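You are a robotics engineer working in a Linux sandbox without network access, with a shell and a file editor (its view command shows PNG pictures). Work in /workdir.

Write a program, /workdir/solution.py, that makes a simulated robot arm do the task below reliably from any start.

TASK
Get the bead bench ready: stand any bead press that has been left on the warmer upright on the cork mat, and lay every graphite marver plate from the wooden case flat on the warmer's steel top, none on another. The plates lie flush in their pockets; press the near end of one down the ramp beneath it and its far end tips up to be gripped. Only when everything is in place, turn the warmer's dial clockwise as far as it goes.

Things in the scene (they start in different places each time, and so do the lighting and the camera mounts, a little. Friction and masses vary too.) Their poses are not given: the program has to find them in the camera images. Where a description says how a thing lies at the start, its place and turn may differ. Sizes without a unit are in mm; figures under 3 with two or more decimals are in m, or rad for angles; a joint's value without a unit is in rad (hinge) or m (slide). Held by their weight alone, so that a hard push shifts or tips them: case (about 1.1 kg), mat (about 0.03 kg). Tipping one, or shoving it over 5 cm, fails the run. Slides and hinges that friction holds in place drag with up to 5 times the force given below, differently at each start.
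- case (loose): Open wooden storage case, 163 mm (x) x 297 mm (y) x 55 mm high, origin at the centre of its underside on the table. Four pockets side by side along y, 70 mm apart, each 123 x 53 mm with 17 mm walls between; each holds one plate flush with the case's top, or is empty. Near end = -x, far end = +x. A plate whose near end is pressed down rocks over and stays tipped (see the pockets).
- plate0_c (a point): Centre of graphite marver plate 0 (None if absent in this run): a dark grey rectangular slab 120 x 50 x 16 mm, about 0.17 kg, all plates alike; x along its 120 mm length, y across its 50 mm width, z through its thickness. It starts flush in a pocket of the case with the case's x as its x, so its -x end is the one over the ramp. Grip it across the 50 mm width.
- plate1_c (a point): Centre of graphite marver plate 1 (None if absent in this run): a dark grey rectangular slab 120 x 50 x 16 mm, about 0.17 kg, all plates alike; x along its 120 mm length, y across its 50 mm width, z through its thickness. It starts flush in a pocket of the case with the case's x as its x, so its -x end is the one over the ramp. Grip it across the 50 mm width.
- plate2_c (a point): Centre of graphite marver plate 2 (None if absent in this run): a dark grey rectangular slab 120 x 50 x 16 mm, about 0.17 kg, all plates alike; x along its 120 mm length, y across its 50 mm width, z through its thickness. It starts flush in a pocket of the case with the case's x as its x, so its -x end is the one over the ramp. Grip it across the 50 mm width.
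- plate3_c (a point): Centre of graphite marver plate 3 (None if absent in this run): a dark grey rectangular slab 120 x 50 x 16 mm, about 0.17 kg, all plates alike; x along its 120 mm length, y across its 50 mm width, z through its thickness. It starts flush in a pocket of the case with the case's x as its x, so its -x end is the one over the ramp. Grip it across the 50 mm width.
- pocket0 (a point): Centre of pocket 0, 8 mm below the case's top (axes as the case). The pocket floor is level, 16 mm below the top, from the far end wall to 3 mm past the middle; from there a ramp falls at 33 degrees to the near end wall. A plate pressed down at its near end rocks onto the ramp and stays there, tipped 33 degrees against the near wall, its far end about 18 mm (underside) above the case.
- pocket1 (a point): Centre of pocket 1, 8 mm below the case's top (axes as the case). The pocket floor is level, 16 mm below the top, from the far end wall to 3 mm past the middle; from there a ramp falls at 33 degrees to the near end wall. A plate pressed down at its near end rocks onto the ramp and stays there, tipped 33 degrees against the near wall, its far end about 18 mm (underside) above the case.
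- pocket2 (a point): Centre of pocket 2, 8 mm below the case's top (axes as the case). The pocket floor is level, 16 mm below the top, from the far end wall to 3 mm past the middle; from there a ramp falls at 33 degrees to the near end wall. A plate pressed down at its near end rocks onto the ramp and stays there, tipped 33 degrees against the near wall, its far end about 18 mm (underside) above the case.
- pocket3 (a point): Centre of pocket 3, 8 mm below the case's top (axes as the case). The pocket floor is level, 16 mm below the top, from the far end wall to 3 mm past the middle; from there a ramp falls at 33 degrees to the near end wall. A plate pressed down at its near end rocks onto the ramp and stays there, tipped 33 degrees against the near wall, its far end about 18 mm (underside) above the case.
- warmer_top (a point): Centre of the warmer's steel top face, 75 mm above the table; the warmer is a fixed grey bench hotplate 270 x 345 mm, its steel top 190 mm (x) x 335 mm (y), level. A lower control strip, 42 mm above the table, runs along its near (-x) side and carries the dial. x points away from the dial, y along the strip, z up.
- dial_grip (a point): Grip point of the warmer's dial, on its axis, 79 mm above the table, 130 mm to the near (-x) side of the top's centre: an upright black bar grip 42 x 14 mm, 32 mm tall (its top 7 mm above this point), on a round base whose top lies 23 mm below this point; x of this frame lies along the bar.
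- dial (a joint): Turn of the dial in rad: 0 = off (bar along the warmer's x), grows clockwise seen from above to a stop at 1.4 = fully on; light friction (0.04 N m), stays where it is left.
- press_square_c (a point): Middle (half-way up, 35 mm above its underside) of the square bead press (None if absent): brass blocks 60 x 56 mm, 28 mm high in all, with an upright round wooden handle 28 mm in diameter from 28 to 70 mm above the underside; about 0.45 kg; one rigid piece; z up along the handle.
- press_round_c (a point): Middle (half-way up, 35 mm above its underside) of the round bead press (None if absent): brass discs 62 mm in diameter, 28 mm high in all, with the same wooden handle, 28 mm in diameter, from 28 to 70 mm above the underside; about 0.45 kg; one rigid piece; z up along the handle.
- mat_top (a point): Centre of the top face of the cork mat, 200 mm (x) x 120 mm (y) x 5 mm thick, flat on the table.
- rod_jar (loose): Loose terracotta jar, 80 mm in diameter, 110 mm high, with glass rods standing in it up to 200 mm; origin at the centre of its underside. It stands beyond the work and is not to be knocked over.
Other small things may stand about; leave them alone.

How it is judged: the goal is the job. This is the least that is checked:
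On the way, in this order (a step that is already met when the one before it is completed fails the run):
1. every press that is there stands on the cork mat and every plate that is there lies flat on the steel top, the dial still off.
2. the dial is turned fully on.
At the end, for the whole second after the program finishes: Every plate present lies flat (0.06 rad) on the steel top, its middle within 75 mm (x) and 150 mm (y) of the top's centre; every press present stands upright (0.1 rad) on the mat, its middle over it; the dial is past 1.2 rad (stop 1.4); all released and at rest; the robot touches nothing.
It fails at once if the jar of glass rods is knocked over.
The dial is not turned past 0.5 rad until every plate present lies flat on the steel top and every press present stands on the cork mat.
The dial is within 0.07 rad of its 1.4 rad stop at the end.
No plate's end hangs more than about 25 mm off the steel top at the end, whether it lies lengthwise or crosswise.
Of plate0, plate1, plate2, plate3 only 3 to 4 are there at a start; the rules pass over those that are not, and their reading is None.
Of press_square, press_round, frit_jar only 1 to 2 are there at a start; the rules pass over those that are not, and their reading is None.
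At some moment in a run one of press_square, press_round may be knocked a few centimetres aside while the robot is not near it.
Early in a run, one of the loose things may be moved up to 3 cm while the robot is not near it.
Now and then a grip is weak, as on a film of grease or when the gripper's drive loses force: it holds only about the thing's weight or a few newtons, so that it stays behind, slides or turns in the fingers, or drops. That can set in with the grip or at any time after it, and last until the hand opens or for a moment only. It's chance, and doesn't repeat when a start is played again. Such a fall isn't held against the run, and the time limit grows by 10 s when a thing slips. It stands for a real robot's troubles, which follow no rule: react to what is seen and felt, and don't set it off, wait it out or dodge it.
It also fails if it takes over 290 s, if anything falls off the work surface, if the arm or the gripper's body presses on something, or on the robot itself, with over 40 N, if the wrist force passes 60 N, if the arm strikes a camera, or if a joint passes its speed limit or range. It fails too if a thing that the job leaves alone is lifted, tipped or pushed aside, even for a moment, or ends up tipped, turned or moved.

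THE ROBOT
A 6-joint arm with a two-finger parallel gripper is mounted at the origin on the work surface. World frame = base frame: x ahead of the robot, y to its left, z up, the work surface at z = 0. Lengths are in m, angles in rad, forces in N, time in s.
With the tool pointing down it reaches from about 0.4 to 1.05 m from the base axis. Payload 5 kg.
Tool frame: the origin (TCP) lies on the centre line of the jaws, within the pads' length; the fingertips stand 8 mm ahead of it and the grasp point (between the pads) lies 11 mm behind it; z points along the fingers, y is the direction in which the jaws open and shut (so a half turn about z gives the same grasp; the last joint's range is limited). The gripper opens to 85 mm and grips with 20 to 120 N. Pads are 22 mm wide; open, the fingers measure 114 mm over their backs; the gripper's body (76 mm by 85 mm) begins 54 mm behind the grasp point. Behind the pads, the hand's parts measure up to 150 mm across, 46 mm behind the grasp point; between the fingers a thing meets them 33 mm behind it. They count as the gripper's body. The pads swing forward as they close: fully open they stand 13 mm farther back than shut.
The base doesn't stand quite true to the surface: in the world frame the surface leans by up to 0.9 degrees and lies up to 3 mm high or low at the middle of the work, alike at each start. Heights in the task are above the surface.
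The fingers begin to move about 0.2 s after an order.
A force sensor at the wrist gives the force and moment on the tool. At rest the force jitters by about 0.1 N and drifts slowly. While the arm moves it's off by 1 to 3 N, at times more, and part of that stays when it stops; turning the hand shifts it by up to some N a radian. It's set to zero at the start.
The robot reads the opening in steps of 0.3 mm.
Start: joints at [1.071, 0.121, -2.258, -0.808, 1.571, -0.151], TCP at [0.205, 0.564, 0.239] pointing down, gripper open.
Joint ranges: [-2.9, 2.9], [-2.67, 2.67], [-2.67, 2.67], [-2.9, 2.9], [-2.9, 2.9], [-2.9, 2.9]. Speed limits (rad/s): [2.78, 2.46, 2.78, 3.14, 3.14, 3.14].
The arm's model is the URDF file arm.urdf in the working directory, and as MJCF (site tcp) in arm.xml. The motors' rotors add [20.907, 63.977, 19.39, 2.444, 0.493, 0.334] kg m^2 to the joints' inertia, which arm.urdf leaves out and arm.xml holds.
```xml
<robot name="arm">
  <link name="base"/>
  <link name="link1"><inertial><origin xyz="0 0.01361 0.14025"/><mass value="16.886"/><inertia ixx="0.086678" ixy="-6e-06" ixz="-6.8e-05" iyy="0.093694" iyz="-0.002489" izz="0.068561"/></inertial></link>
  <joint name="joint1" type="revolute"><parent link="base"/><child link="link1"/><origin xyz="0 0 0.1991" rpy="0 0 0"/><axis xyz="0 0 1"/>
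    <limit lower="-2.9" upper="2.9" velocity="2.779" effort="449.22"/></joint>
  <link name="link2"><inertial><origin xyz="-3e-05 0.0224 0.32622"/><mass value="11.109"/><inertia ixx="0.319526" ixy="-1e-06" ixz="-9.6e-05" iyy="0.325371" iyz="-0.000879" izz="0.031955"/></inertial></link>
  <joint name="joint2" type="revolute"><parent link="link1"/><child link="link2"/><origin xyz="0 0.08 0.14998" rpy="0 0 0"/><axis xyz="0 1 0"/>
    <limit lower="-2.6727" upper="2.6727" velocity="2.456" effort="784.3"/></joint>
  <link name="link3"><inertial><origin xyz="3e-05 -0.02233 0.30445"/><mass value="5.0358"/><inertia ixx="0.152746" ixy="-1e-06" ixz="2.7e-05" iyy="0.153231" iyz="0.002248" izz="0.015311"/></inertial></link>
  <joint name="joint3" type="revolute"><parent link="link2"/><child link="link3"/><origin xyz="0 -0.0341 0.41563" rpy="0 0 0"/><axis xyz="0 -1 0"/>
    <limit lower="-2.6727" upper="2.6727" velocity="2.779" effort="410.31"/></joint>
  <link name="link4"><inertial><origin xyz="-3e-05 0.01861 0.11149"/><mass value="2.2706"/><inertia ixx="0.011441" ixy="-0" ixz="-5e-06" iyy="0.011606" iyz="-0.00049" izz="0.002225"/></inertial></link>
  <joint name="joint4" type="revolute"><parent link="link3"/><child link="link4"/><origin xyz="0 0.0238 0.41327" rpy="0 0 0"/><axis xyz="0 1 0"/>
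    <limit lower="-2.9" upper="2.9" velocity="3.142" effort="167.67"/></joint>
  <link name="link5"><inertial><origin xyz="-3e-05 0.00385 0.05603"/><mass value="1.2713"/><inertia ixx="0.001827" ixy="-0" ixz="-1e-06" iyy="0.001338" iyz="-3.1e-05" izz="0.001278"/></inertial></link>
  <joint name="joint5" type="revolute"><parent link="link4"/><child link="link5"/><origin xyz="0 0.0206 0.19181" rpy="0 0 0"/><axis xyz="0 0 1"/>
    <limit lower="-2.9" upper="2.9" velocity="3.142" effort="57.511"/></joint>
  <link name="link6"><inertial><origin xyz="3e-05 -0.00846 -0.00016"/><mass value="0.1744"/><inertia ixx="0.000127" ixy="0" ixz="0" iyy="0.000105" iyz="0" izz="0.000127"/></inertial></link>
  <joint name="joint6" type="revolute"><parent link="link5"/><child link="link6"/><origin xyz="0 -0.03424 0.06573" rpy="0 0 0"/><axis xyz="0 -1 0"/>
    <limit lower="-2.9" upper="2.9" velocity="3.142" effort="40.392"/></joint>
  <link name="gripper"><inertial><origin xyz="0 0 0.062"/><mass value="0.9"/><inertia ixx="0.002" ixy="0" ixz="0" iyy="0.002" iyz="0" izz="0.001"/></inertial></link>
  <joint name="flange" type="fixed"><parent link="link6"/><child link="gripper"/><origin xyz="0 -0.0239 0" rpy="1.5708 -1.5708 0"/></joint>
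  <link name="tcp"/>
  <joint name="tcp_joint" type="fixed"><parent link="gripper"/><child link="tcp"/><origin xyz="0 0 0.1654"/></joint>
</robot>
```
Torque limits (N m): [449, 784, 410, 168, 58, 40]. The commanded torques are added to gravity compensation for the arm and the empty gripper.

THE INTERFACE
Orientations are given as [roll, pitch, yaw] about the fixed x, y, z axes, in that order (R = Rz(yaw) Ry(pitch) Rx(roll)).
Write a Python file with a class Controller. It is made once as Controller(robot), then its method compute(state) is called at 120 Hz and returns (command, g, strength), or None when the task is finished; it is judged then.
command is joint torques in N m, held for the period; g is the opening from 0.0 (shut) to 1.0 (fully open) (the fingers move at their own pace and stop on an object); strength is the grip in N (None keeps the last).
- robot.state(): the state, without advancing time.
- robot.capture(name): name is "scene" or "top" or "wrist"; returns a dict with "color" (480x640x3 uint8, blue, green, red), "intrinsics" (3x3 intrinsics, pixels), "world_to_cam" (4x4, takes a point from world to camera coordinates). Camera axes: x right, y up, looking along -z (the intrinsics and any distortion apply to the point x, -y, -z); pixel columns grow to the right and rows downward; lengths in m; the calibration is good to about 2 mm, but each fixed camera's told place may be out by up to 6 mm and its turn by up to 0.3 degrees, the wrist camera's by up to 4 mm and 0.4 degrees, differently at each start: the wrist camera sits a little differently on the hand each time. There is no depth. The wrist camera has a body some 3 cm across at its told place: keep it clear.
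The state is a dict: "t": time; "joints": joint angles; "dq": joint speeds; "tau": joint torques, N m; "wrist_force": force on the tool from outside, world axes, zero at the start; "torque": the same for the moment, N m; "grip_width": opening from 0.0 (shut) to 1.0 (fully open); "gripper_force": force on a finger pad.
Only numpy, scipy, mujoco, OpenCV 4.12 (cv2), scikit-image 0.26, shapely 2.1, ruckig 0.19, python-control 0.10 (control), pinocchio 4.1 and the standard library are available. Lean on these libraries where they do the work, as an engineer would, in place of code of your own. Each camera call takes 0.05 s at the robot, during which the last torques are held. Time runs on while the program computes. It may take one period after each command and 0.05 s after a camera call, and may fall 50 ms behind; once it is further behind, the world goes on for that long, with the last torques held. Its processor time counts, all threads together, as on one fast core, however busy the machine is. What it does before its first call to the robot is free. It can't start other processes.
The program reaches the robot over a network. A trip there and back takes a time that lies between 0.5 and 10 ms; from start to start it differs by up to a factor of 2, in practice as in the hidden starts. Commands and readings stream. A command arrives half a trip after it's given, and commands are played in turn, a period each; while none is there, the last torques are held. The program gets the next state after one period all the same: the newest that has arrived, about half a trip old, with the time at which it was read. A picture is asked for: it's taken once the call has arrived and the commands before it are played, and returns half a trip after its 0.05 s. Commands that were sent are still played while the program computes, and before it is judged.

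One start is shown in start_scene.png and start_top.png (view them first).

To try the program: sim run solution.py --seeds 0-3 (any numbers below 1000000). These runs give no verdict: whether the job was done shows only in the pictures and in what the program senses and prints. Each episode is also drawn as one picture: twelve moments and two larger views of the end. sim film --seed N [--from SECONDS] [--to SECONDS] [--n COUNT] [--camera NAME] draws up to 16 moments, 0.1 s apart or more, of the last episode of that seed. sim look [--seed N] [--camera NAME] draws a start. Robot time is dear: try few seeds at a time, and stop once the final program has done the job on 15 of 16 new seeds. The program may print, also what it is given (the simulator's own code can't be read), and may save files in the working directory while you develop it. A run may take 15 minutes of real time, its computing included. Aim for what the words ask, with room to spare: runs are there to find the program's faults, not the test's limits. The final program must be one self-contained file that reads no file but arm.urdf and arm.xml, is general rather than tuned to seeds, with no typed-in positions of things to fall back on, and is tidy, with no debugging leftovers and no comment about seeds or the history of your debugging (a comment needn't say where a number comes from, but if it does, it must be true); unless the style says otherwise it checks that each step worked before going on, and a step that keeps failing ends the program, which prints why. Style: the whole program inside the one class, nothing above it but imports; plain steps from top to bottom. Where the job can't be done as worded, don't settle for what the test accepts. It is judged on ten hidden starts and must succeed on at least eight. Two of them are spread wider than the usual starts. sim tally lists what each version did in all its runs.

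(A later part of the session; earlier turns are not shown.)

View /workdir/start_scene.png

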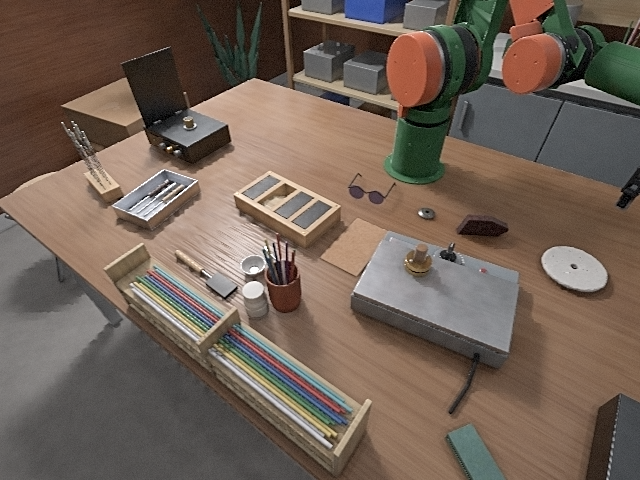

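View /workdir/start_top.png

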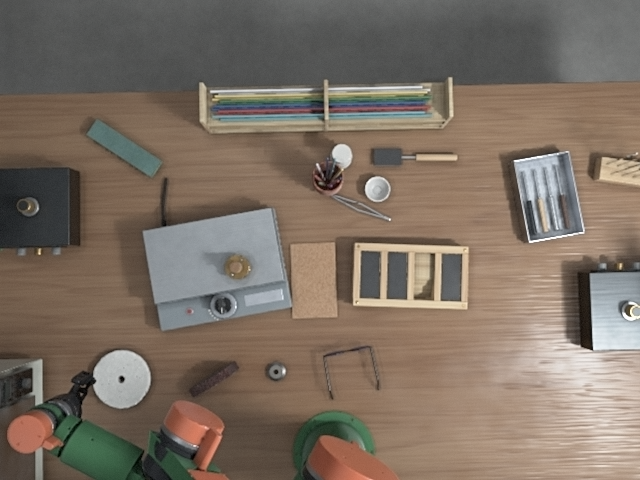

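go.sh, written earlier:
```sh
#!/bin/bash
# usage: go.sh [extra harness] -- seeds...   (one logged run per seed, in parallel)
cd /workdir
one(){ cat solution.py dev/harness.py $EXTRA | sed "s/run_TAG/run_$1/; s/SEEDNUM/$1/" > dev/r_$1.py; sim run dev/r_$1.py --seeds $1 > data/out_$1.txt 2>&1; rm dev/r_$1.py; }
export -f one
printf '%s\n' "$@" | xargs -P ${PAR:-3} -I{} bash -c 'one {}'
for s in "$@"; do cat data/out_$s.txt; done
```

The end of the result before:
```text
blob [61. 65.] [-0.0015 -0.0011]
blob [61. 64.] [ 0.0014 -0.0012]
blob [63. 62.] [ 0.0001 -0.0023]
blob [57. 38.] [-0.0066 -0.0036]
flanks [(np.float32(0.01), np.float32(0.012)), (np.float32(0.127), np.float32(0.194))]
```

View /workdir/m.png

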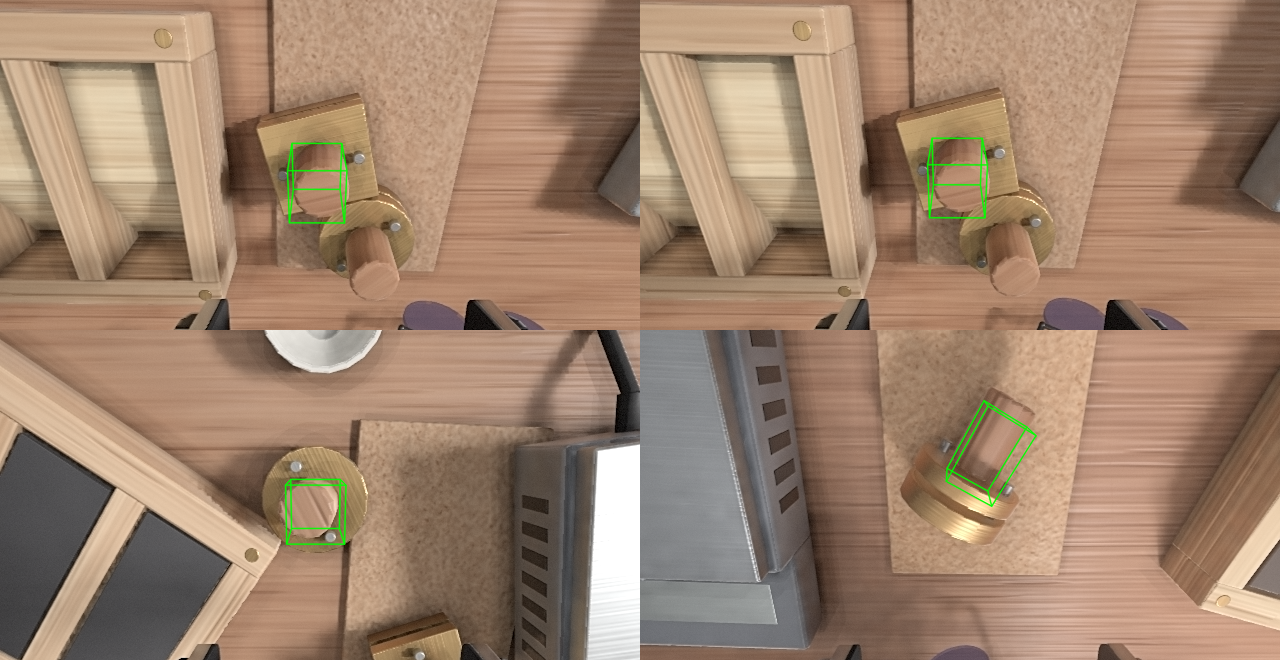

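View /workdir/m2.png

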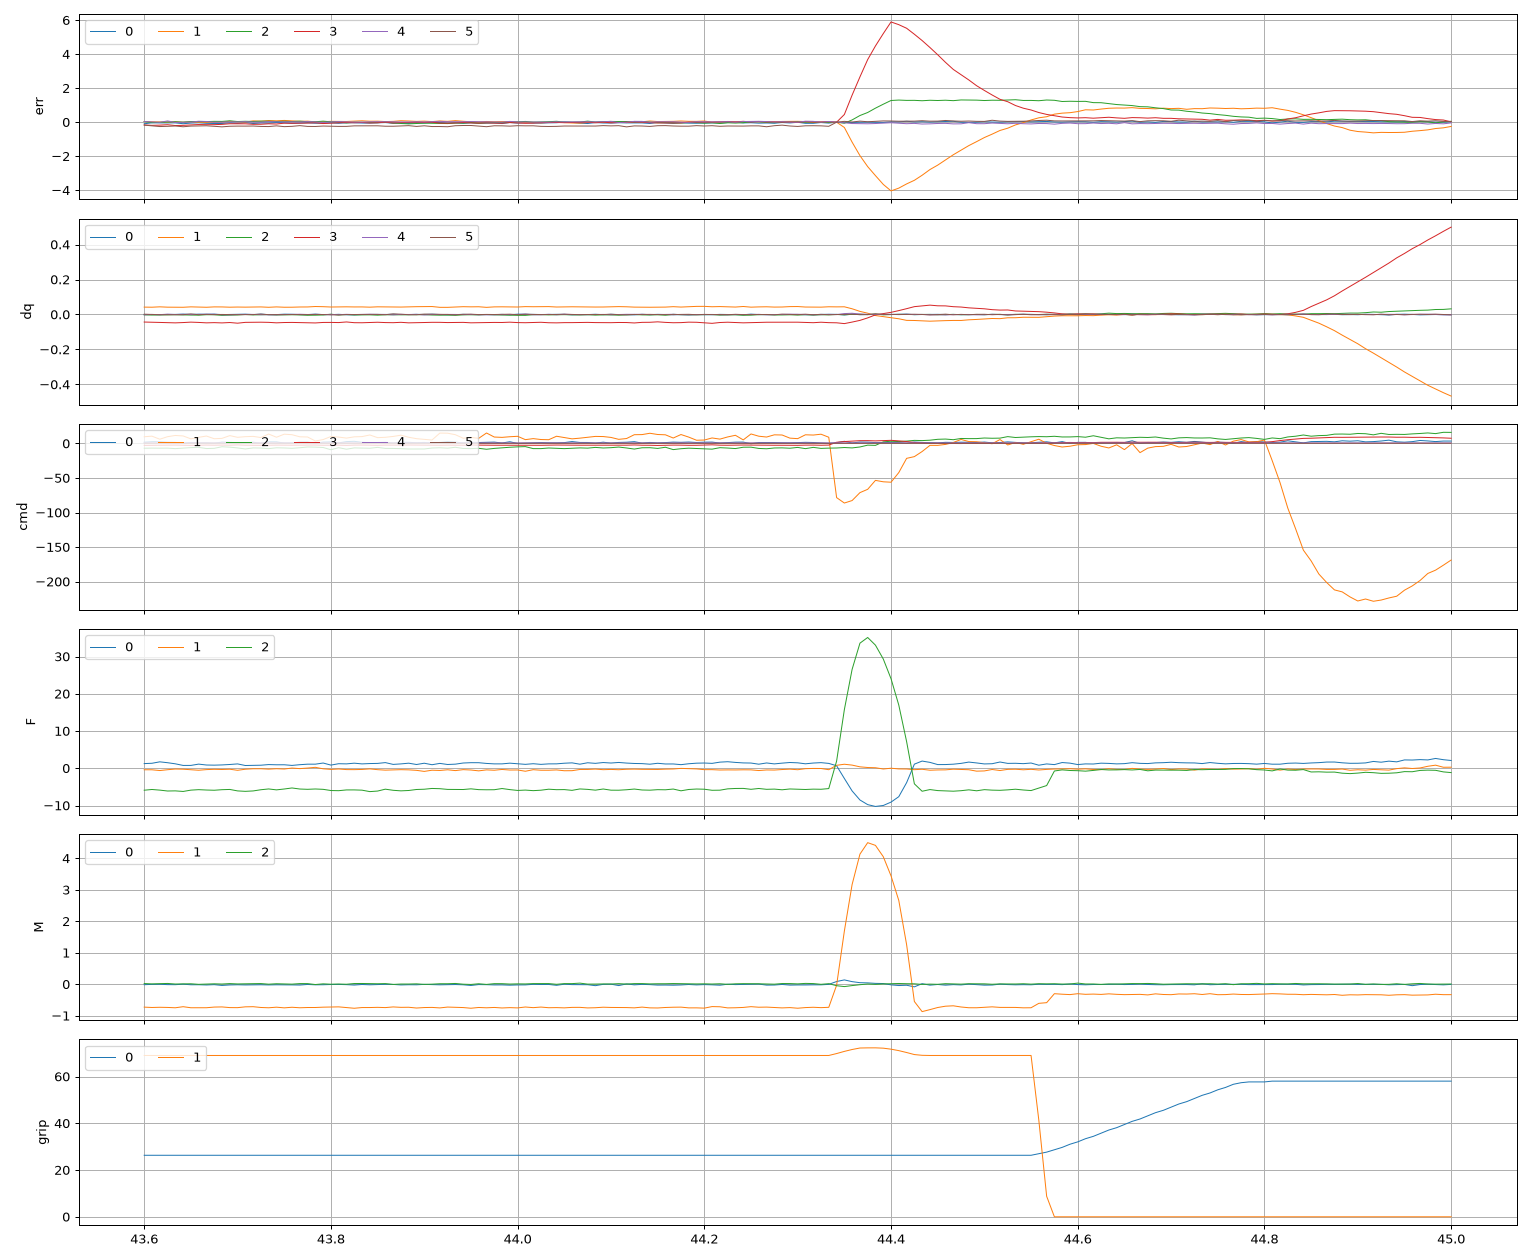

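```bash
cd /workdir && wc -l solution.py && sed -n 1,520p solution.py
```

```bash
cd /workdir && sed -n 520,1100p solution.py
```

```bash
cd /workdir && cat dev/go.sh dev/harness.py dev/peaks.py dev/ed.py; sim tally
```

```text
1069 solution.py
import itertools

import cv2
import mujoco
import numpy as np
from scipy.interpolate import BPoly, CubicSpline
from scipy.optimize import differential_evolution, least_squares
from scipy.spatial.transform import Rotation, Slerp


class Controller:
    """Gets the bead bench ready: presses to the mat, plates to the warmer, then the dial.

    The steps are generators that yield one joint reference per control period. Poses are
    4x4 matrices in the frame of the table surface, whose lean and height are measured.
    """

    # Sizes of the things, m and rad.
    PLATE = np.array([0.120, 0.050, 0.016])
    CASE = np.array([0.163, 0.297, 0.055])
    POCKET_Y = (-0.105, -0.035, 0.035, 0.105)
    RAMP = np.radians(33)
    STEEL = np.array([0.190, 0.335, 0.075])
    WARMER = np.array([0.270, 0.345])
    DIAL = np.array([-0.130, 0.0, 0.079])
    DIAL_STOP = 1.4
    MAT = np.array([0.200, 0.120, 0.005])
    HANDLE = 0.028

    # The robot.
    PERIOD = 1 / 120
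    STROKE = 0.085
    JOINT_RANGE = np.array([2.8, 2.6, 2.645, 2.8, 2.8, 2.8])
    JOINT_SPEED = np.array([1.4, 1.3, 1.5, 1.8, 1.8, 2.2])
    JOINT_ACCEL = np.array([3.5, 3.0, 4.0, 6.0, 6.0, 8.0])
    BANDWIDTH = np.array([18.0, 18.0, 18.0, 22.0, 26.0, 26.0])
    CARRY_SPEED = 0.17  # on average, m/s: a thing that slips out is not thrown far
    FINGER_ROW = 295  # the fingers fill the wrist picture below this row

    MAX_SETBACKS = 4

    def __init__(self, robot):
        cv2.setNumThreads(1)
        self.model = mujoco.MjModel.from_xml_path("arm.xml")
        self.model.opt.gravity[:] = 0
        self.data = mujoco.MjData(self.model)
        self.plate_edges = self.box_edges(self.PLATE, (7, 4, 1))
        self.robot = robot
        self.state = robot.state()
        self.q_park = self.state["joints"].copy()
        self.q_ref = self.q_park.copy()
        self.integral = np.zeros(6)
        self.opening, self.strength = self.STROKE, 40.0

        # What the cameras measure: corrections to their mounts, the table's (z, roll, pitch),
        # and (x, y, yaw) of each thing once it is found.
        self.est = {"wrist": np.zeros(6), "top": np.zeros(6), "table": np.zeros(3)}
        self.pockets, self.disturbed = list(self.POCKET_Y), set()
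        self.presses, self.stood, self.laid, self.strays, self.clutter = [], [], [], [], []
        self.steps = self.job()

    def compute(self, state):
        self.state = state
        try:
            self.q_ref, speed, accel = next(self.steps)
        except StopIteration:
            return None
        except RuntimeError as reason:
            print(f"Stopped at {state['t']:.0f} s: {reason}")
            return None
        w, error = self.BANDWIDTH, self.q_ref - state["joints"]
        if np.linalg.norm(state["wrist_force"]) < 14:  # in contact it would only wind up the force
            self.integral += 5 * w**2 * error * self.PERIOD
        self.data.qpos[:], self.data.qvel[:] = state["joints"], speed
        self.data.qacc[:] = accel + w**2 * error + 1.7 * w * (speed - state["dq"]) + self.integral
        mujoco.mj_inverse(self.model, self.data)
        return self.data.qfrc_inverse.copy(), self.opening / self.STROKE, self.strength

    # ------------------------------------------------------------------ the job

    def job(self):
        yield from self.find_things()
        yield from self.calibrate()
        dial_on, left_before, setbacks = False, np.inf, 0
        while True:
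            yield from self.survey()
            presses = [press for press in self.presses if not self.standing(press)]
            left = len(presses) + self.plate_count - len(self.laid) + (not dial_on)
            if left == 0:
                print(f"The bench is ready after {self.state['t']:.0f} s.")
                return
            setbacks, left_before = (0 if left < left_before else setbacks + 1), left
            if setbacks > self.MAX_SETBACKS:
                raise RuntimeError("the same step keeps failing")
            if presses:
                yield from self.move_press(presses[0])
            elif self.strays:
                yield from self.recover_plate(self.strays.pop(0))
            elif self.pockets:
                yield from self.unpack_plate(self.pockets[0])
            else:
                dial_on = bool((yield from self.turn_dial()))

    def report(self, text):
        print(f"{self.state['t']:.1f} s: {text}")

    def find_things(self):
        """Find the warmer, the case and the mat anywhere within reach, in the top picture."""
        shot = yield from self.take("top")
        self.camera = np.linalg.inv(self.fk(self.q_ref)) @ np.linalg.inv(
            self.robot.capture("wrist")["world_to_cam"])
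        self.first_shot = self.backdrop = shot
        grid = self.grid((0.55, 0.0), (0.9, 1.5), 0.004)
        yaws = np.radians(np.arange(-60, 61, 3))
        view = self.sample(shot, grid, 0.06)
        in_reach = (np.abs(grid[..., 0] - 0.55) < 0.25) & (np.abs(grid[..., 1]) < 0.5)
        self.wood = np.median(view[in_reach & (view[..., 1] > 0.2)], axis=0)

        score, (x, y, yaw) = self.match(grid, [(self.grey(view), self.patch(self.WARMER))], yaws, in_reach)
        if score < 0.5:
            raise RuntimeError("the warmer is not in sight")
        self.est["warmer"] = np.array([x + 0.035 * np.cos(yaw), y + 0.035 * np.sin(yaw), yaw])
        self.find_case(shot, grid, yaws, in_reach & ~self.over_warmer(grid))
        self.find_mat(shot, grid, yaws, in_reach & ~self.over_warmer(grid))
        self.plate_count = len(self.pockets)
        self.presses = self.find_presses(shot, 2, 0.5)
        self.press_count = len(self.presses)
        self.find_clutter(shot)
        self.report(f"{self.plate_count} plates and {self.press_count} presses")
        if self.plate_count < 3:
            raise RuntimeError("fewer than three plates are to be seen in the case")

    def calibrate(self):
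        """Fit the camera mounts and the table to pictures of the case and the warmer."""
        for _ in range(3):
            sightings = [(self.first_shot, "warmer")]
            case, warmer = self.frame("case"), self.frame("warmer")
            for name, point, distance, turn, lean in (
                    ("case", case @ [0, 0, self.CASE[2], 1], 0.30, -1.1, 0.15),
                    ("case", case @ [0, 0, self.CASE[2], 1], 0.28, 0.0, 0.5),
                    ("case", case @ [0, 0, self.CASE[2], 1], 0.30, 1.3, 0.15),
                    ("warmer", warmer @ [-0.03, 0, self.STEEL[2], 1], 0.36, 0.0, 0.1)):
                shot = yield from self.look_at(point[:3], distance, self.est[name][2] + turn, lean)
                sightings.append((shot, name))
            self.fit(sightings, ("case", "warmer"), (0.03, 0.02))
            if self.fit(sightings, ("case", "warmer", "wrist", "top", "table"), (0.012, 0.005, 0.003)):
                return
            self.report("the pictures disagree; calibrating again")
            for name in ("wrist", "top", "table"):
                self.est[name] = np.zeros_like(self.est[name])
            yield from self.survey()
        raise RuntimeError("the cameras could not be calibrated")

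    def survey(self):
        """Park the arm out of the top camera's way and see where everything lies now."""
        yield from self.travel(self.q_park)
        shot = yield from self.take("top")
        self.presses = self.find_presses(shot, self.press_count, 0.25)
        for name, find in (("case", self.find_case), ("mat", self.find_mat)):
            x, y, yaw = self.est[name]
            grid = self.grid((x, y), (0.5, 0.5), 0.003)
            near = np.linalg.norm(grid - (x, y), axis=-1) < 0.045
            find(shot, grid, yaw + np.radians(np.arange(-12, 13, 2)), near)
        self.find_clutter(shot)
        if len(self.pockets) == self.plate_count:
            self.backdrop = shot
        self.find_plates(shot)
        self.overview = shot
        if len(self.presses) < self.press_count:
            raise RuntimeError("a press is no longer in sight")

    def move_press(self, press):
        """Lift a press by its handle and stand it on the mat, unless it stands there already."""
        shot = yield from self.look_at(press[:3, 3] + [0, 0, 0.03], 0.23)
        seen = self.refine_press(shot, press)
        if seen is None:
            return self.report("the press is not where it was")
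        upright = seen[2, 2] > 0.5
        if upright and self.on_mat(seen) and self.on_mat(press):
            return self.stood.append(press[:2, 3])
        self.presses = [other for other in self.presses if other is not press]
        things, width = self.obstacles(), self.HANDLE + 0.030

        # The first of two presses goes to the mat's far half; all keep near its centre line.
        first_of_two = not all(map(self.on_mat, self.presses))
        spots = np.array(list(itertools.product(np.arange(-0.06, 0.061, 0.01), np.linspace(-0.027, 0.027, 7),
                                                self.MAT[2:])))
        stands = self.frame("mat") @ self.pose(spots)
        body = np.array([[0, 0, 0.04, 0.04]])
        room = self.clearance(stands, body, things[1:])
        spot_costs = (0.3 * np.abs(spots[:, 1]) + 0.15 * np.abs(spots[:, 0] - 0.048 * first_of_two)
                      + np.where(room > -0.004, -np.minimum(room, 0.015), np.inf))

        # The hand leans alike against the press at the grip and at the release, so it ends upright.
        yaws, plans = np.arange(-3.0, 3.01, 0.25), []
        grip_yaws = yaws if upright else np.array([0, np.pi])
        for lean in (0.0, 0.15, 0.3, 0.45) if upright else (-1.1, -0.9, -0.7, -0.5, 0.5, 0.7, 0.9, 1.1):
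            grips = seen @ self.hand([0, 0, 0.047], grip_yaws, lean)
            drops = stands[:, None] @ self.hand([0, 0, 0.047], yaws, lean)
            costs = (self.cost(grips, width, things)[:, None, None] + self.cost(drops, width, things)
                     + spot_costs[:, None] + 0.002 * (np.abs(grip_yaws[:, None, None] - yaws) + np.abs(yaws)))
            i, k, j = np.unravel_index(costs.argmin(), costs.shape)
            plans.append((costs.min() + 0.01 * abs(lean), grips[i], drops[k, j], stands[k]))
        cost, grip, drop, stand = min(plans, key=lambda plan: plan[0])
        if not np.isfinite(cost):
            raise RuntimeError("there is no room for the hand to move the press")

        if not (yield from self.pick(grip, self.HANDLE, width, things + [self.press_box(press)])):
            return self.report("missed the press's handle")

        # In a weak grip the handle can slide 30 mm and still be held: leave that much room below.
        yield from self.move(self.raised(grip, 0.04), 0.12, self.force_change(25.0))
        load = np.c_[self.apply(np.linalg.inv(grip) @ seen, np.array([[0, 0, 0.03], [0, 0, 0.005]])), (0.038, 0.035)]
        if (yield from self.carry(self.raised(drop, 0.036), self.HANDLE, load, things)):
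            yield from self.set_down(drop, self.HANDLE)
        if not self.holding(self.HANDLE):
            self.report("the press slipped out")
        elif upright and (self.fk(self.q_ref) - drop)[2, 3] < 0.006:
            self.stood.append(stand[:2, 3])
        yield from self.release(width, 0.05)

    def unpack_plate(self, y):
        """Tip the plate in the pocket at y, then take it to the warmer."""
        def pocket():
            return self.frame("case") @ self.pose([0, y, self.CASE[2]])

        shot = yield from self.look_at(pocket()[:3, 3], 0.21, self.est["case"][2])
        before = self.est["case"]
        if y not in self.disturbed and not self.fit([(shot, "case")], ("case",), (0.03, 0.01, 0.004)):
            self.est["case"] = before
        self.disturbed.add(y)
        for _ in range(3):
            flush = self.plate_score(pocket() @ self.pose([0, 0, -0.008]), [shot], 0.003)
            tipped, plate = self.locate_plate(pocket() @ self.pose([-0.008, 0, -0.010], pitch=-self.RAMP),
                                              (0.004, 0.002, 0, 0, 0.02, 0), [shot], 8)
            self.report(f"flush {flush:.2f} tipped {tipped:.2f} {(np.linalg.inv(pocket()) @ plate)[:3, 3].round(4)} {self.errors}")
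            if tipped > 0.85:
                holds = [(0.032, self.RAMP + lean, 0.0015) for lean in np.arange(-0.3, 0.51, 0.05)]
                if (yield from self.lay_plate(plate, np.array(holds))):
                    return
                raise RuntimeError("there is no room for the hand to grip the tipped plate")
            if flush < 0.95:
                self.report("a plate lies askew in its pocket")
                if (yield from self.recover_plate(pocket())):
                    return
            yield from self.tip_plate(pocket())
            shot = yield from self.look_at(pocket()[:3, 3], 0.21, self.est["case"][2])
        self.report("the plate does not stay tipped")

    def tip_plate(self, pocket):
        """Press the near end of a plate down its ramp with the shut fingers."""
        things = self.obstacles()
        leans = np.arange(0.0, 0.6, 0.05)
        # The pads' far corner does the pressing, 34 mm to the near side of the pocket's middle.
        pushes = pocket @ self.hand([-0.034, 0, 0], 0, leans) @ self.pose([-0.011, 0, -0.008])
        costs = self.cost(self.raised(pushes, 0.03), 0, things) + 0.02 * leans
        push = self.cheapest(pushes, costs + np.where(self.reachable(pushes), 0, np.inf), "press the plate")
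        self.opening = 0.0
        yield from self.travel(self.ik(self.raised(push, 0.025)))
        yield from self.settle_fingers()
        if not (yield from self.feel(self.raised(push, -0.013), 0.025, 6.0)):
            yield from self.feel(self.raised(push, -0.022), 0.008, 4.0)
        self.report(f"pressed {1000 * (self.fk(self.state['joints']) - push)[2, 3]:.1f}")
        yield from self.move(self.raised(push, 0.04), 0.15)
        self.opening = self.STROKE

    def recover_plate(self, rough):
        """Measure a fallen plate from several sides and take it to the warmer; False if it cannot be."""
        shots = [self.overview]
        for yaw, lean in ((-1.3, 0.4), (0.0, 0.1), (1.3, 0.4)):
            shots.append((yield from self.look_at(np.r_[rough[:2, 3], 0.06], 0.29, yaw, lean)))
        score, plate = self.measure_plate(rough, shots)
        self.report(f"stray {score:.2f} {plate[:3, 3].round(3)} {Rotation.from_matrix(plate[:3, :3]).as_euler('xyz').round(2)}")
        if score < 0.5:
            self.report("the fallen plate cannot be made out")
            return False
        holds = itertools.product((0.0, 0.012, 0.024, 0.035, 0.046), np.arange(-0.6, 1.7, 0.1), (0.003, 0.007))
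        holds = np.array(list(holds))
        for width in (0.070, 0.059):
            if (yield from self.lay_plate(plate, holds, width)):
                return True
        corners = self.apply(plate, self.plate_edges[0])
        if np.allclose(plate[2, 2:], (1, self.STEEL[2] + self.PLATE[2] / 2)) and self.inside(
                *self.local("warmer", corners), self.STEEL).all():
            self.report("the plate fell flat on the steel top and stays there")
            self.laid.append(plate)
            return True
        return False

    def lay_plate(self, plate, holds, width=0.068):
        """Take a plate to a free place on the steel top by the best of some holds, each given as
        for plate_holds and tried from both ends. False if there is no room for any of them."""
        things = self.obstacles()
        along, leans, spare = holds.T
        ends = np.array([plate, plate @ self.pose([0, 0, 0], yaw=np.pi)])
        grips = ends[:, None] @ self.plate_holds(along, leans, spare)
        grip_costs = self.cost(grips, width, things) + 0.02 * np.arccos(-grips[..., 2, 2].clip(-1, 1))
        grips = grips[grip_costs.argmin(axis=0), np.arange(len(holds))]

        # A hold too steep to lay the plate with is eased: the plate turns in the fingers instead.
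        slots = self.free_slots()
        drops = slots[:, None] @ self.plate_holds(along, np.minimum(leans, 0.9), spare)
        starts = self.arc(drops, slots[:, None], along, np.pi / 2)
        outward = np.sum((slots - self.frame("warmer"))[:, :2, 3] * slots[:, :2, 0], axis=1) < 0
        costs = (grip_costs.min(axis=0) + self.cost(drops, width, things) + np.where(self.reachable(starts), 0, np.inf)
                 + 0.01 * outward[:, None] + 0.03 * np.maximum(leans - 0.9, 0) + 0.1 * along + spare
                 + 0.002 * np.abs(self.ik(drops) - self.ik(grips))[..., 5])
        if not np.isfinite(costs.min()):
            self.report("there is no room for the hand to move the plate")
            return False
        k, i = np.unravel_index(costs.argmin(), costs.shape)
        grip, drop, slot, along = grips[i], drops[k, i], slots[k], along[i]
        self.report(f"hold {holds[i].round(3)} slot {k}/{len(slots)} cost {costs.min():.3f}")

        if not (yield from self.pick(grip, self.PLATE[1], width, things + [self.plate_box(plate)])):
            self.report("missed the plate")
            return True
        uphill = plate[:3, 0] * plate[2, 0]
        yield from self.move(self.pose(0.02 * uphill) @ self.raised(grip, 0.035), 0.12, self.force_change(25.0))
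        yield from self.move(self.raised(self.fk(self.q_ref), 0.07), 0.3)

        # A plate that turns in a weak grip hangs down: carry it with room for that, and lower
        # it on an arc about its long end, which lays it flat at whatever angle it hangs.
        reach = along + self.PLATE[0] / 2
        load = np.array([[-(reach - 0.02) * np.cos(a), 0, (reach - 0.02) * np.sin(a), 0.03]
                         for a in np.arange(0.3, 2.4, 0.3)])
        if (yield from self.carry(self.raised(starts[k, i], 0.015), self.PLATE[1], load, things)):
            yield from self.lower_plate(drop, slot, along)
        if not self.holding(self.PLATE[1]):
            self.report("the plate slipped out")
        elif (self.fk(self.q_ref) - drop)[2, 3] < 0.016:
            self.laid.append(slot)
        yield from self.release(width, 0.04)
        return True

    def lower_plate(self, drop, slot, along):
        """Come down the arc. If the plate's end meets the steel early, go on with a light grip."""
        reach = along + self.PLATE[0] / 2
        for force in (7.0, 25.0):
            here, touch = self.fk(self.q_ref), self.force_change(force)
            angle = np.arcsin(np.clip((here - drop)[2, 3] / reach, 0, 1))
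            path = [here] + [self.arc(drop, slot, along, a) for a in np.linspace(angle, 0.014 / reach, 9)[1:]]
            if not (yield from self.follow(path, reach * angle / 0.06,
                                           lambda: touch() or not self.holding(self.PLATE[1]), steady=True)):
                return (yield from self.set_down(drop, self.PLATE[1]))
            if not self.holding(self.PLATE[1]) or (self.fk(self.q_ref) - drop)[2, 3] < 0.016:
                return
            self.report("the plate hangs low in the fingers")
            self.strength = 20.0
            yield from self.hold(0.4)

    def arc(self, drop, slot, along, angle):
        """The hand, unturned, where the grip would be were the plate swung up about its long end."""
        reach, pose = along + self.PLATE[0] / 2, drop.copy()
        pose[..., :3, 3] += np.asarray(reach)[..., None] * (
            (np.cos(angle) - 1) * slot[..., :3, 0] + np.sin(angle) * slot[..., :3, 2])
        return pose

    def free_slots(self):
        """Plate poses, both ways round, in the quarters of the steel top that are still empty."""
        slots = self.frame("warmer") @ np.array([
            self.pose([x, y, self.STEEL[2] + self.PLATE[2] / 2], yaw=yaw)
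            for x in (0.042, -0.042) for y in (-0.076, 0.076) for yaw in (-np.pi / 2, np.pi / 2)])
        slots = slots[self.clearance(self.raised(slots, 0.008), self.plate_spheres(), self.obstacles()) > 0.004]
        if len(slots) == 0:
            raise RuntimeError("there is no free place on the steel top")
        return slots

    def turn_dial(self):
        """Turn the dial clockwise until its stop is felt; True if it is then seen to be there."""
        centre = self.apply(self.frame("warmer"), self.DIAL + (0, 0, -0.006))
        yaw = self.est["warmer"][2]
        angle = self.read_dial((yield from self.look_at(centre, 0.19, yaw)))
        tilt = self.least_tilt(self.hand(centre, yaw, 0))

        def grip():
            return self.pose(centre) @ tilt @ self.hand([0, 0, 0], yaw - angle, 0)

        self.opening = 0.04
        yield from self.travel(self.ik(self.raised(grip(), 0.035)))
        yield from self.hold(0.2)
        force, moment = self.state["wrist_force"], self.state["torque"][2]
        if not (yield from self.pick(grip(), 0.014, 0.04, self.obstacles(), 30.0)):
            return self.report("missed the dial")
        presses = self.find_presses((yield from self.take("top")), self.press_count, 0.25,
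                                    self.est["mat"][:2], (0.3, 0.3))
        if sum(map(self.standing, presses)) < self.press_count:
            yield from self.release(0.04, 0.04)
            return self.report("a press has left the mat; the dial stays as it is")

        # The hand gives way to sideways forces, so that it turns about the dial's true axis.
        centre, speed, stopped = self.fk(self.q_ref)[:3, 3], 0.0, False
        yield from self.hold(3 * self.PERIOD)
        while not stopped and angle < self.DIAL_STOP + 0.2:
            speed = min(speed + 2.0 * self.PERIOD, np.clip(3.0 * (self.DIAL_STOP - 0.06 - angle), 0.1, 0.7))
            angle += speed * self.PERIOD
            centre = centre + 0.0002 * np.clip(self.state["wrist_force"] - force, -20, 20) * self.PERIOD
            joints = np.clip(self.ik(grip()), -self.JOINT_RANGE - 0.01, self.JOINT_RANGE + 0.01)
            yield joints, np.array([0, 0, 0, 0, 0, speed]), np.zeros(6)
            stopped = self.state["torque"][2] - moment > 0.5
        yield from self.release(0.04, 0.04)
        seen = self.read_dial((yield from self.look_at(centre, 0.19, yaw)))
        self.report(f"dial felt {stopped} at {angle:.3f} seen {seen:.3f}")
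        return stopped and angle > self.DIAL_STOP - 0.1 and seen > self.DIAL_STOP - 0.1

    # ------------------------------------------------------------------ gripping

    def pick(self, grip, size, width, things, strength=70.0):
        """Come down on a grip and close; True if something of the given size is held."""
        self.opening, self.strength = width, strength
        yield from self.travel(self.ik(self.raised(grip, 0.035)), things=things)
        yield from self.settle_fingers()
        if ((yield from self.feel(self.raised(grip, 0.005), 0.025, 5.0))
                or (yield from self.feel(grip, 0.01, 5.0))):
            yield from self.move(self.raised(self.fk(self.q_ref), 0.003), 0.02)
        if (self.fk(self.q_ref) - grip)[2, 3] < 0.01:
            self.opening = size - 0.011
            yield from self.settle_fingers()
            if self.holding(size):
                return True
        yield from self.release(width, 0.035)
        return False

    def holding(self, size):
        return abs(self.state["grip_width"] * self.STROKE - size) < 0.005

    def carry(self, goal, size, load, things):
        """Travel with a load, halting if it leaves the fingers or strikes something; True if it arrived."""
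        strike = self.force_change(20.0)
        halted = yield from self.travel(self.ik(goal), load, things, lambda: strike() or not self.holding(size))
        return not halted and self.holding(size)

    def set_down(self, drop, size):
        """Lower the load until it is felt to stand, or leaves the fingers."""
        yield from self.hold(0.1)
        touch = self.force_change(3.0)
        yield from self.move(self.raised(drop, -0.008), 0.012, lambda: touch() or not self.holding(size), steady=True)
        self.report(f"set down {1000 * (self.fk(self.state['joints']) - drop)[2, 3]:.1f}")

    def release(self, width, rise):
        self.opening = width
        yield from self.settle_fingers()
        yield from self.move(self.raised(self.fk(self.q_ref), rise), 0.2)
        self.opening = self.STROKE

    def settle_fingers(self):
        """Wait until the fingers have arrived or stopped. The pads swing forward as they close,
        so the hand backs off if they begin to press on something."""
        widths, force = [], self.state["wrist_force"]
        while len(widths) < 45 or (np.ptp(widths[-15:]) > 0.0005 and len(widths) < 240):
            widths.append(self.state["grip_width"] * self.STROKE)
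            if abs(widths[-1] - self.opening) < 0.001:
                return
            pose = self.fk(self.q_ref)
            if (force - self.state["wrist_force"]) @ pose[:3, 2] > 22:
                self.q_ref = self.ik(pose @ self.pose([0, 0, -0.02 * self.PERIOD]))
            yield from self.hold(self.PERIOD)

    def plate_holds(self, along, lean, spare=0.0015):
        """Hand poses in a plate's frame whose fingertips stay by spare above its underside."""
        height = -self.PLATE[2] / 2 + spare + 0.011 * np.abs(np.sin(lean))
        tips = np.stack(np.broadcast_arrays(along, 0, height), axis=-1)
        return self.hand(tips, 0, lean) @ self.pose([0, 0, -0.005])

    def plate_spheres(self):
        return np.array([[x, y, 0, 0.009] for x in np.linspace(-0.052, 0.052, 6) for y in (-0.017, 0.017)])

    # ------------------------------------------------------------------ what lies where

    def find_case(self, shot, grid, yaws, allowed):
        """Place the case by its pale frame and grey plates, and see which pockets are full."""
        def pockets(x, y):
            return sum(self.inside(x, y - middle, self.PLATE) for middle in self.pockets) > 0

        def frame(x, y):
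            walls = self.inside(x, y, self.CASE) & ~self.inside(x, np.abs(np.abs(y) - 0.07) - 0.035, (0.123, 0.053))
            return walls, self.inside(x, y, self.CASE + 0.06) & ~self.inside(x, y, self.CASE + 0.024)

        view = self.sample(shot, grid, self.CASE[2])
        pale = np.clip((view[..., 2] - self.wood[2]) / 0.03, 0, 1) * (1 - self.grey(view))
        layers = [(pale, frame)]
        if self.pockets:
            layers.append((self.grey(view), lambda x, y: (pockets(x, y), frame(x, y)[0])))
        score, seen = self.match(grid, layers, yaws, allowed)
        if score < 0.4:
            raise RuntimeError("the case is not in sight")
        # The wrist camera's finer estimate is kept unless the case has clearly moved.
        if (np.abs(seen - self.est.get("case", np.inf)) > (0.012, 0.012, 0.06)).any():
            self.est["case"] = seen
        spots = self.grid((0, 0), self.PLATE[:2] - 0.015, 0.005)
        self.pockets = [y for y in self.POCKET_Y if self.grey(self.sample(
            shot, self.apply(self.frame("case"), spots + (0, y)), self.CASE[2])).mean() > 0.6]

    def find_mat(self, shot, grid, yaws, allowed):
        """Place the mat by its outline, its colour, and the speckle that the table's grain lacks."""
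        view = self.sample(shot, grid, self.MAT[2])
        hidden = ((self.grey(view) > 0.2) | self.over_warmer(grid)
                  | self.inside(*self.local("case", grid), self.CASE + 0.02))
        for press in self.presses:
            hidden |= np.hypot(*self.local(press, grid)) < 0.042
        shown = ~cv2.dilate(hidden.astype(np.uint8), np.ones((3, 3))).astype(bool)
        speckle = cv2.blur(np.minimum(np.abs(np.gradient(view[..., 0], axis=1)), 0.012), (3, 3))
        plain = np.median(speckle)
        cork = (0.7 * np.clip((view[..., 2] - self.wood[2]) / 0.02, 0, 1)
                + 0.3 * np.clip((speckle - plain) / plain, 0, 1))
        layers = [(np.where(shown, cork, 0.25), self.patch(self.MAT + (0.006, 0.014, 0), 0.025))]

        def sides(axis):
            def pattern(*xy):
                along = np.abs(xy[1 - axis]) < self.MAT[1 - axis] / 2
                return [along & (np.abs(xy[axis] - sign * self.MAT[axis] / 2) < 0.0025) for sign in (1, -1)]
            return pattern

        for axis, slope in enumerate(np.gradient(view @ (-0.3, 1.0, -2.0))):
            layers.append((np.clip(slope / 0.03, -1, 1) * shown * 0.5, sides(axis)))
        score, self.est["mat"] = self.match(grid, layers, yaws, allowed)
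        self.mat_score = score
        if score < 0.15:
            raise RuntimeError("the cork mat is not in sight")
```

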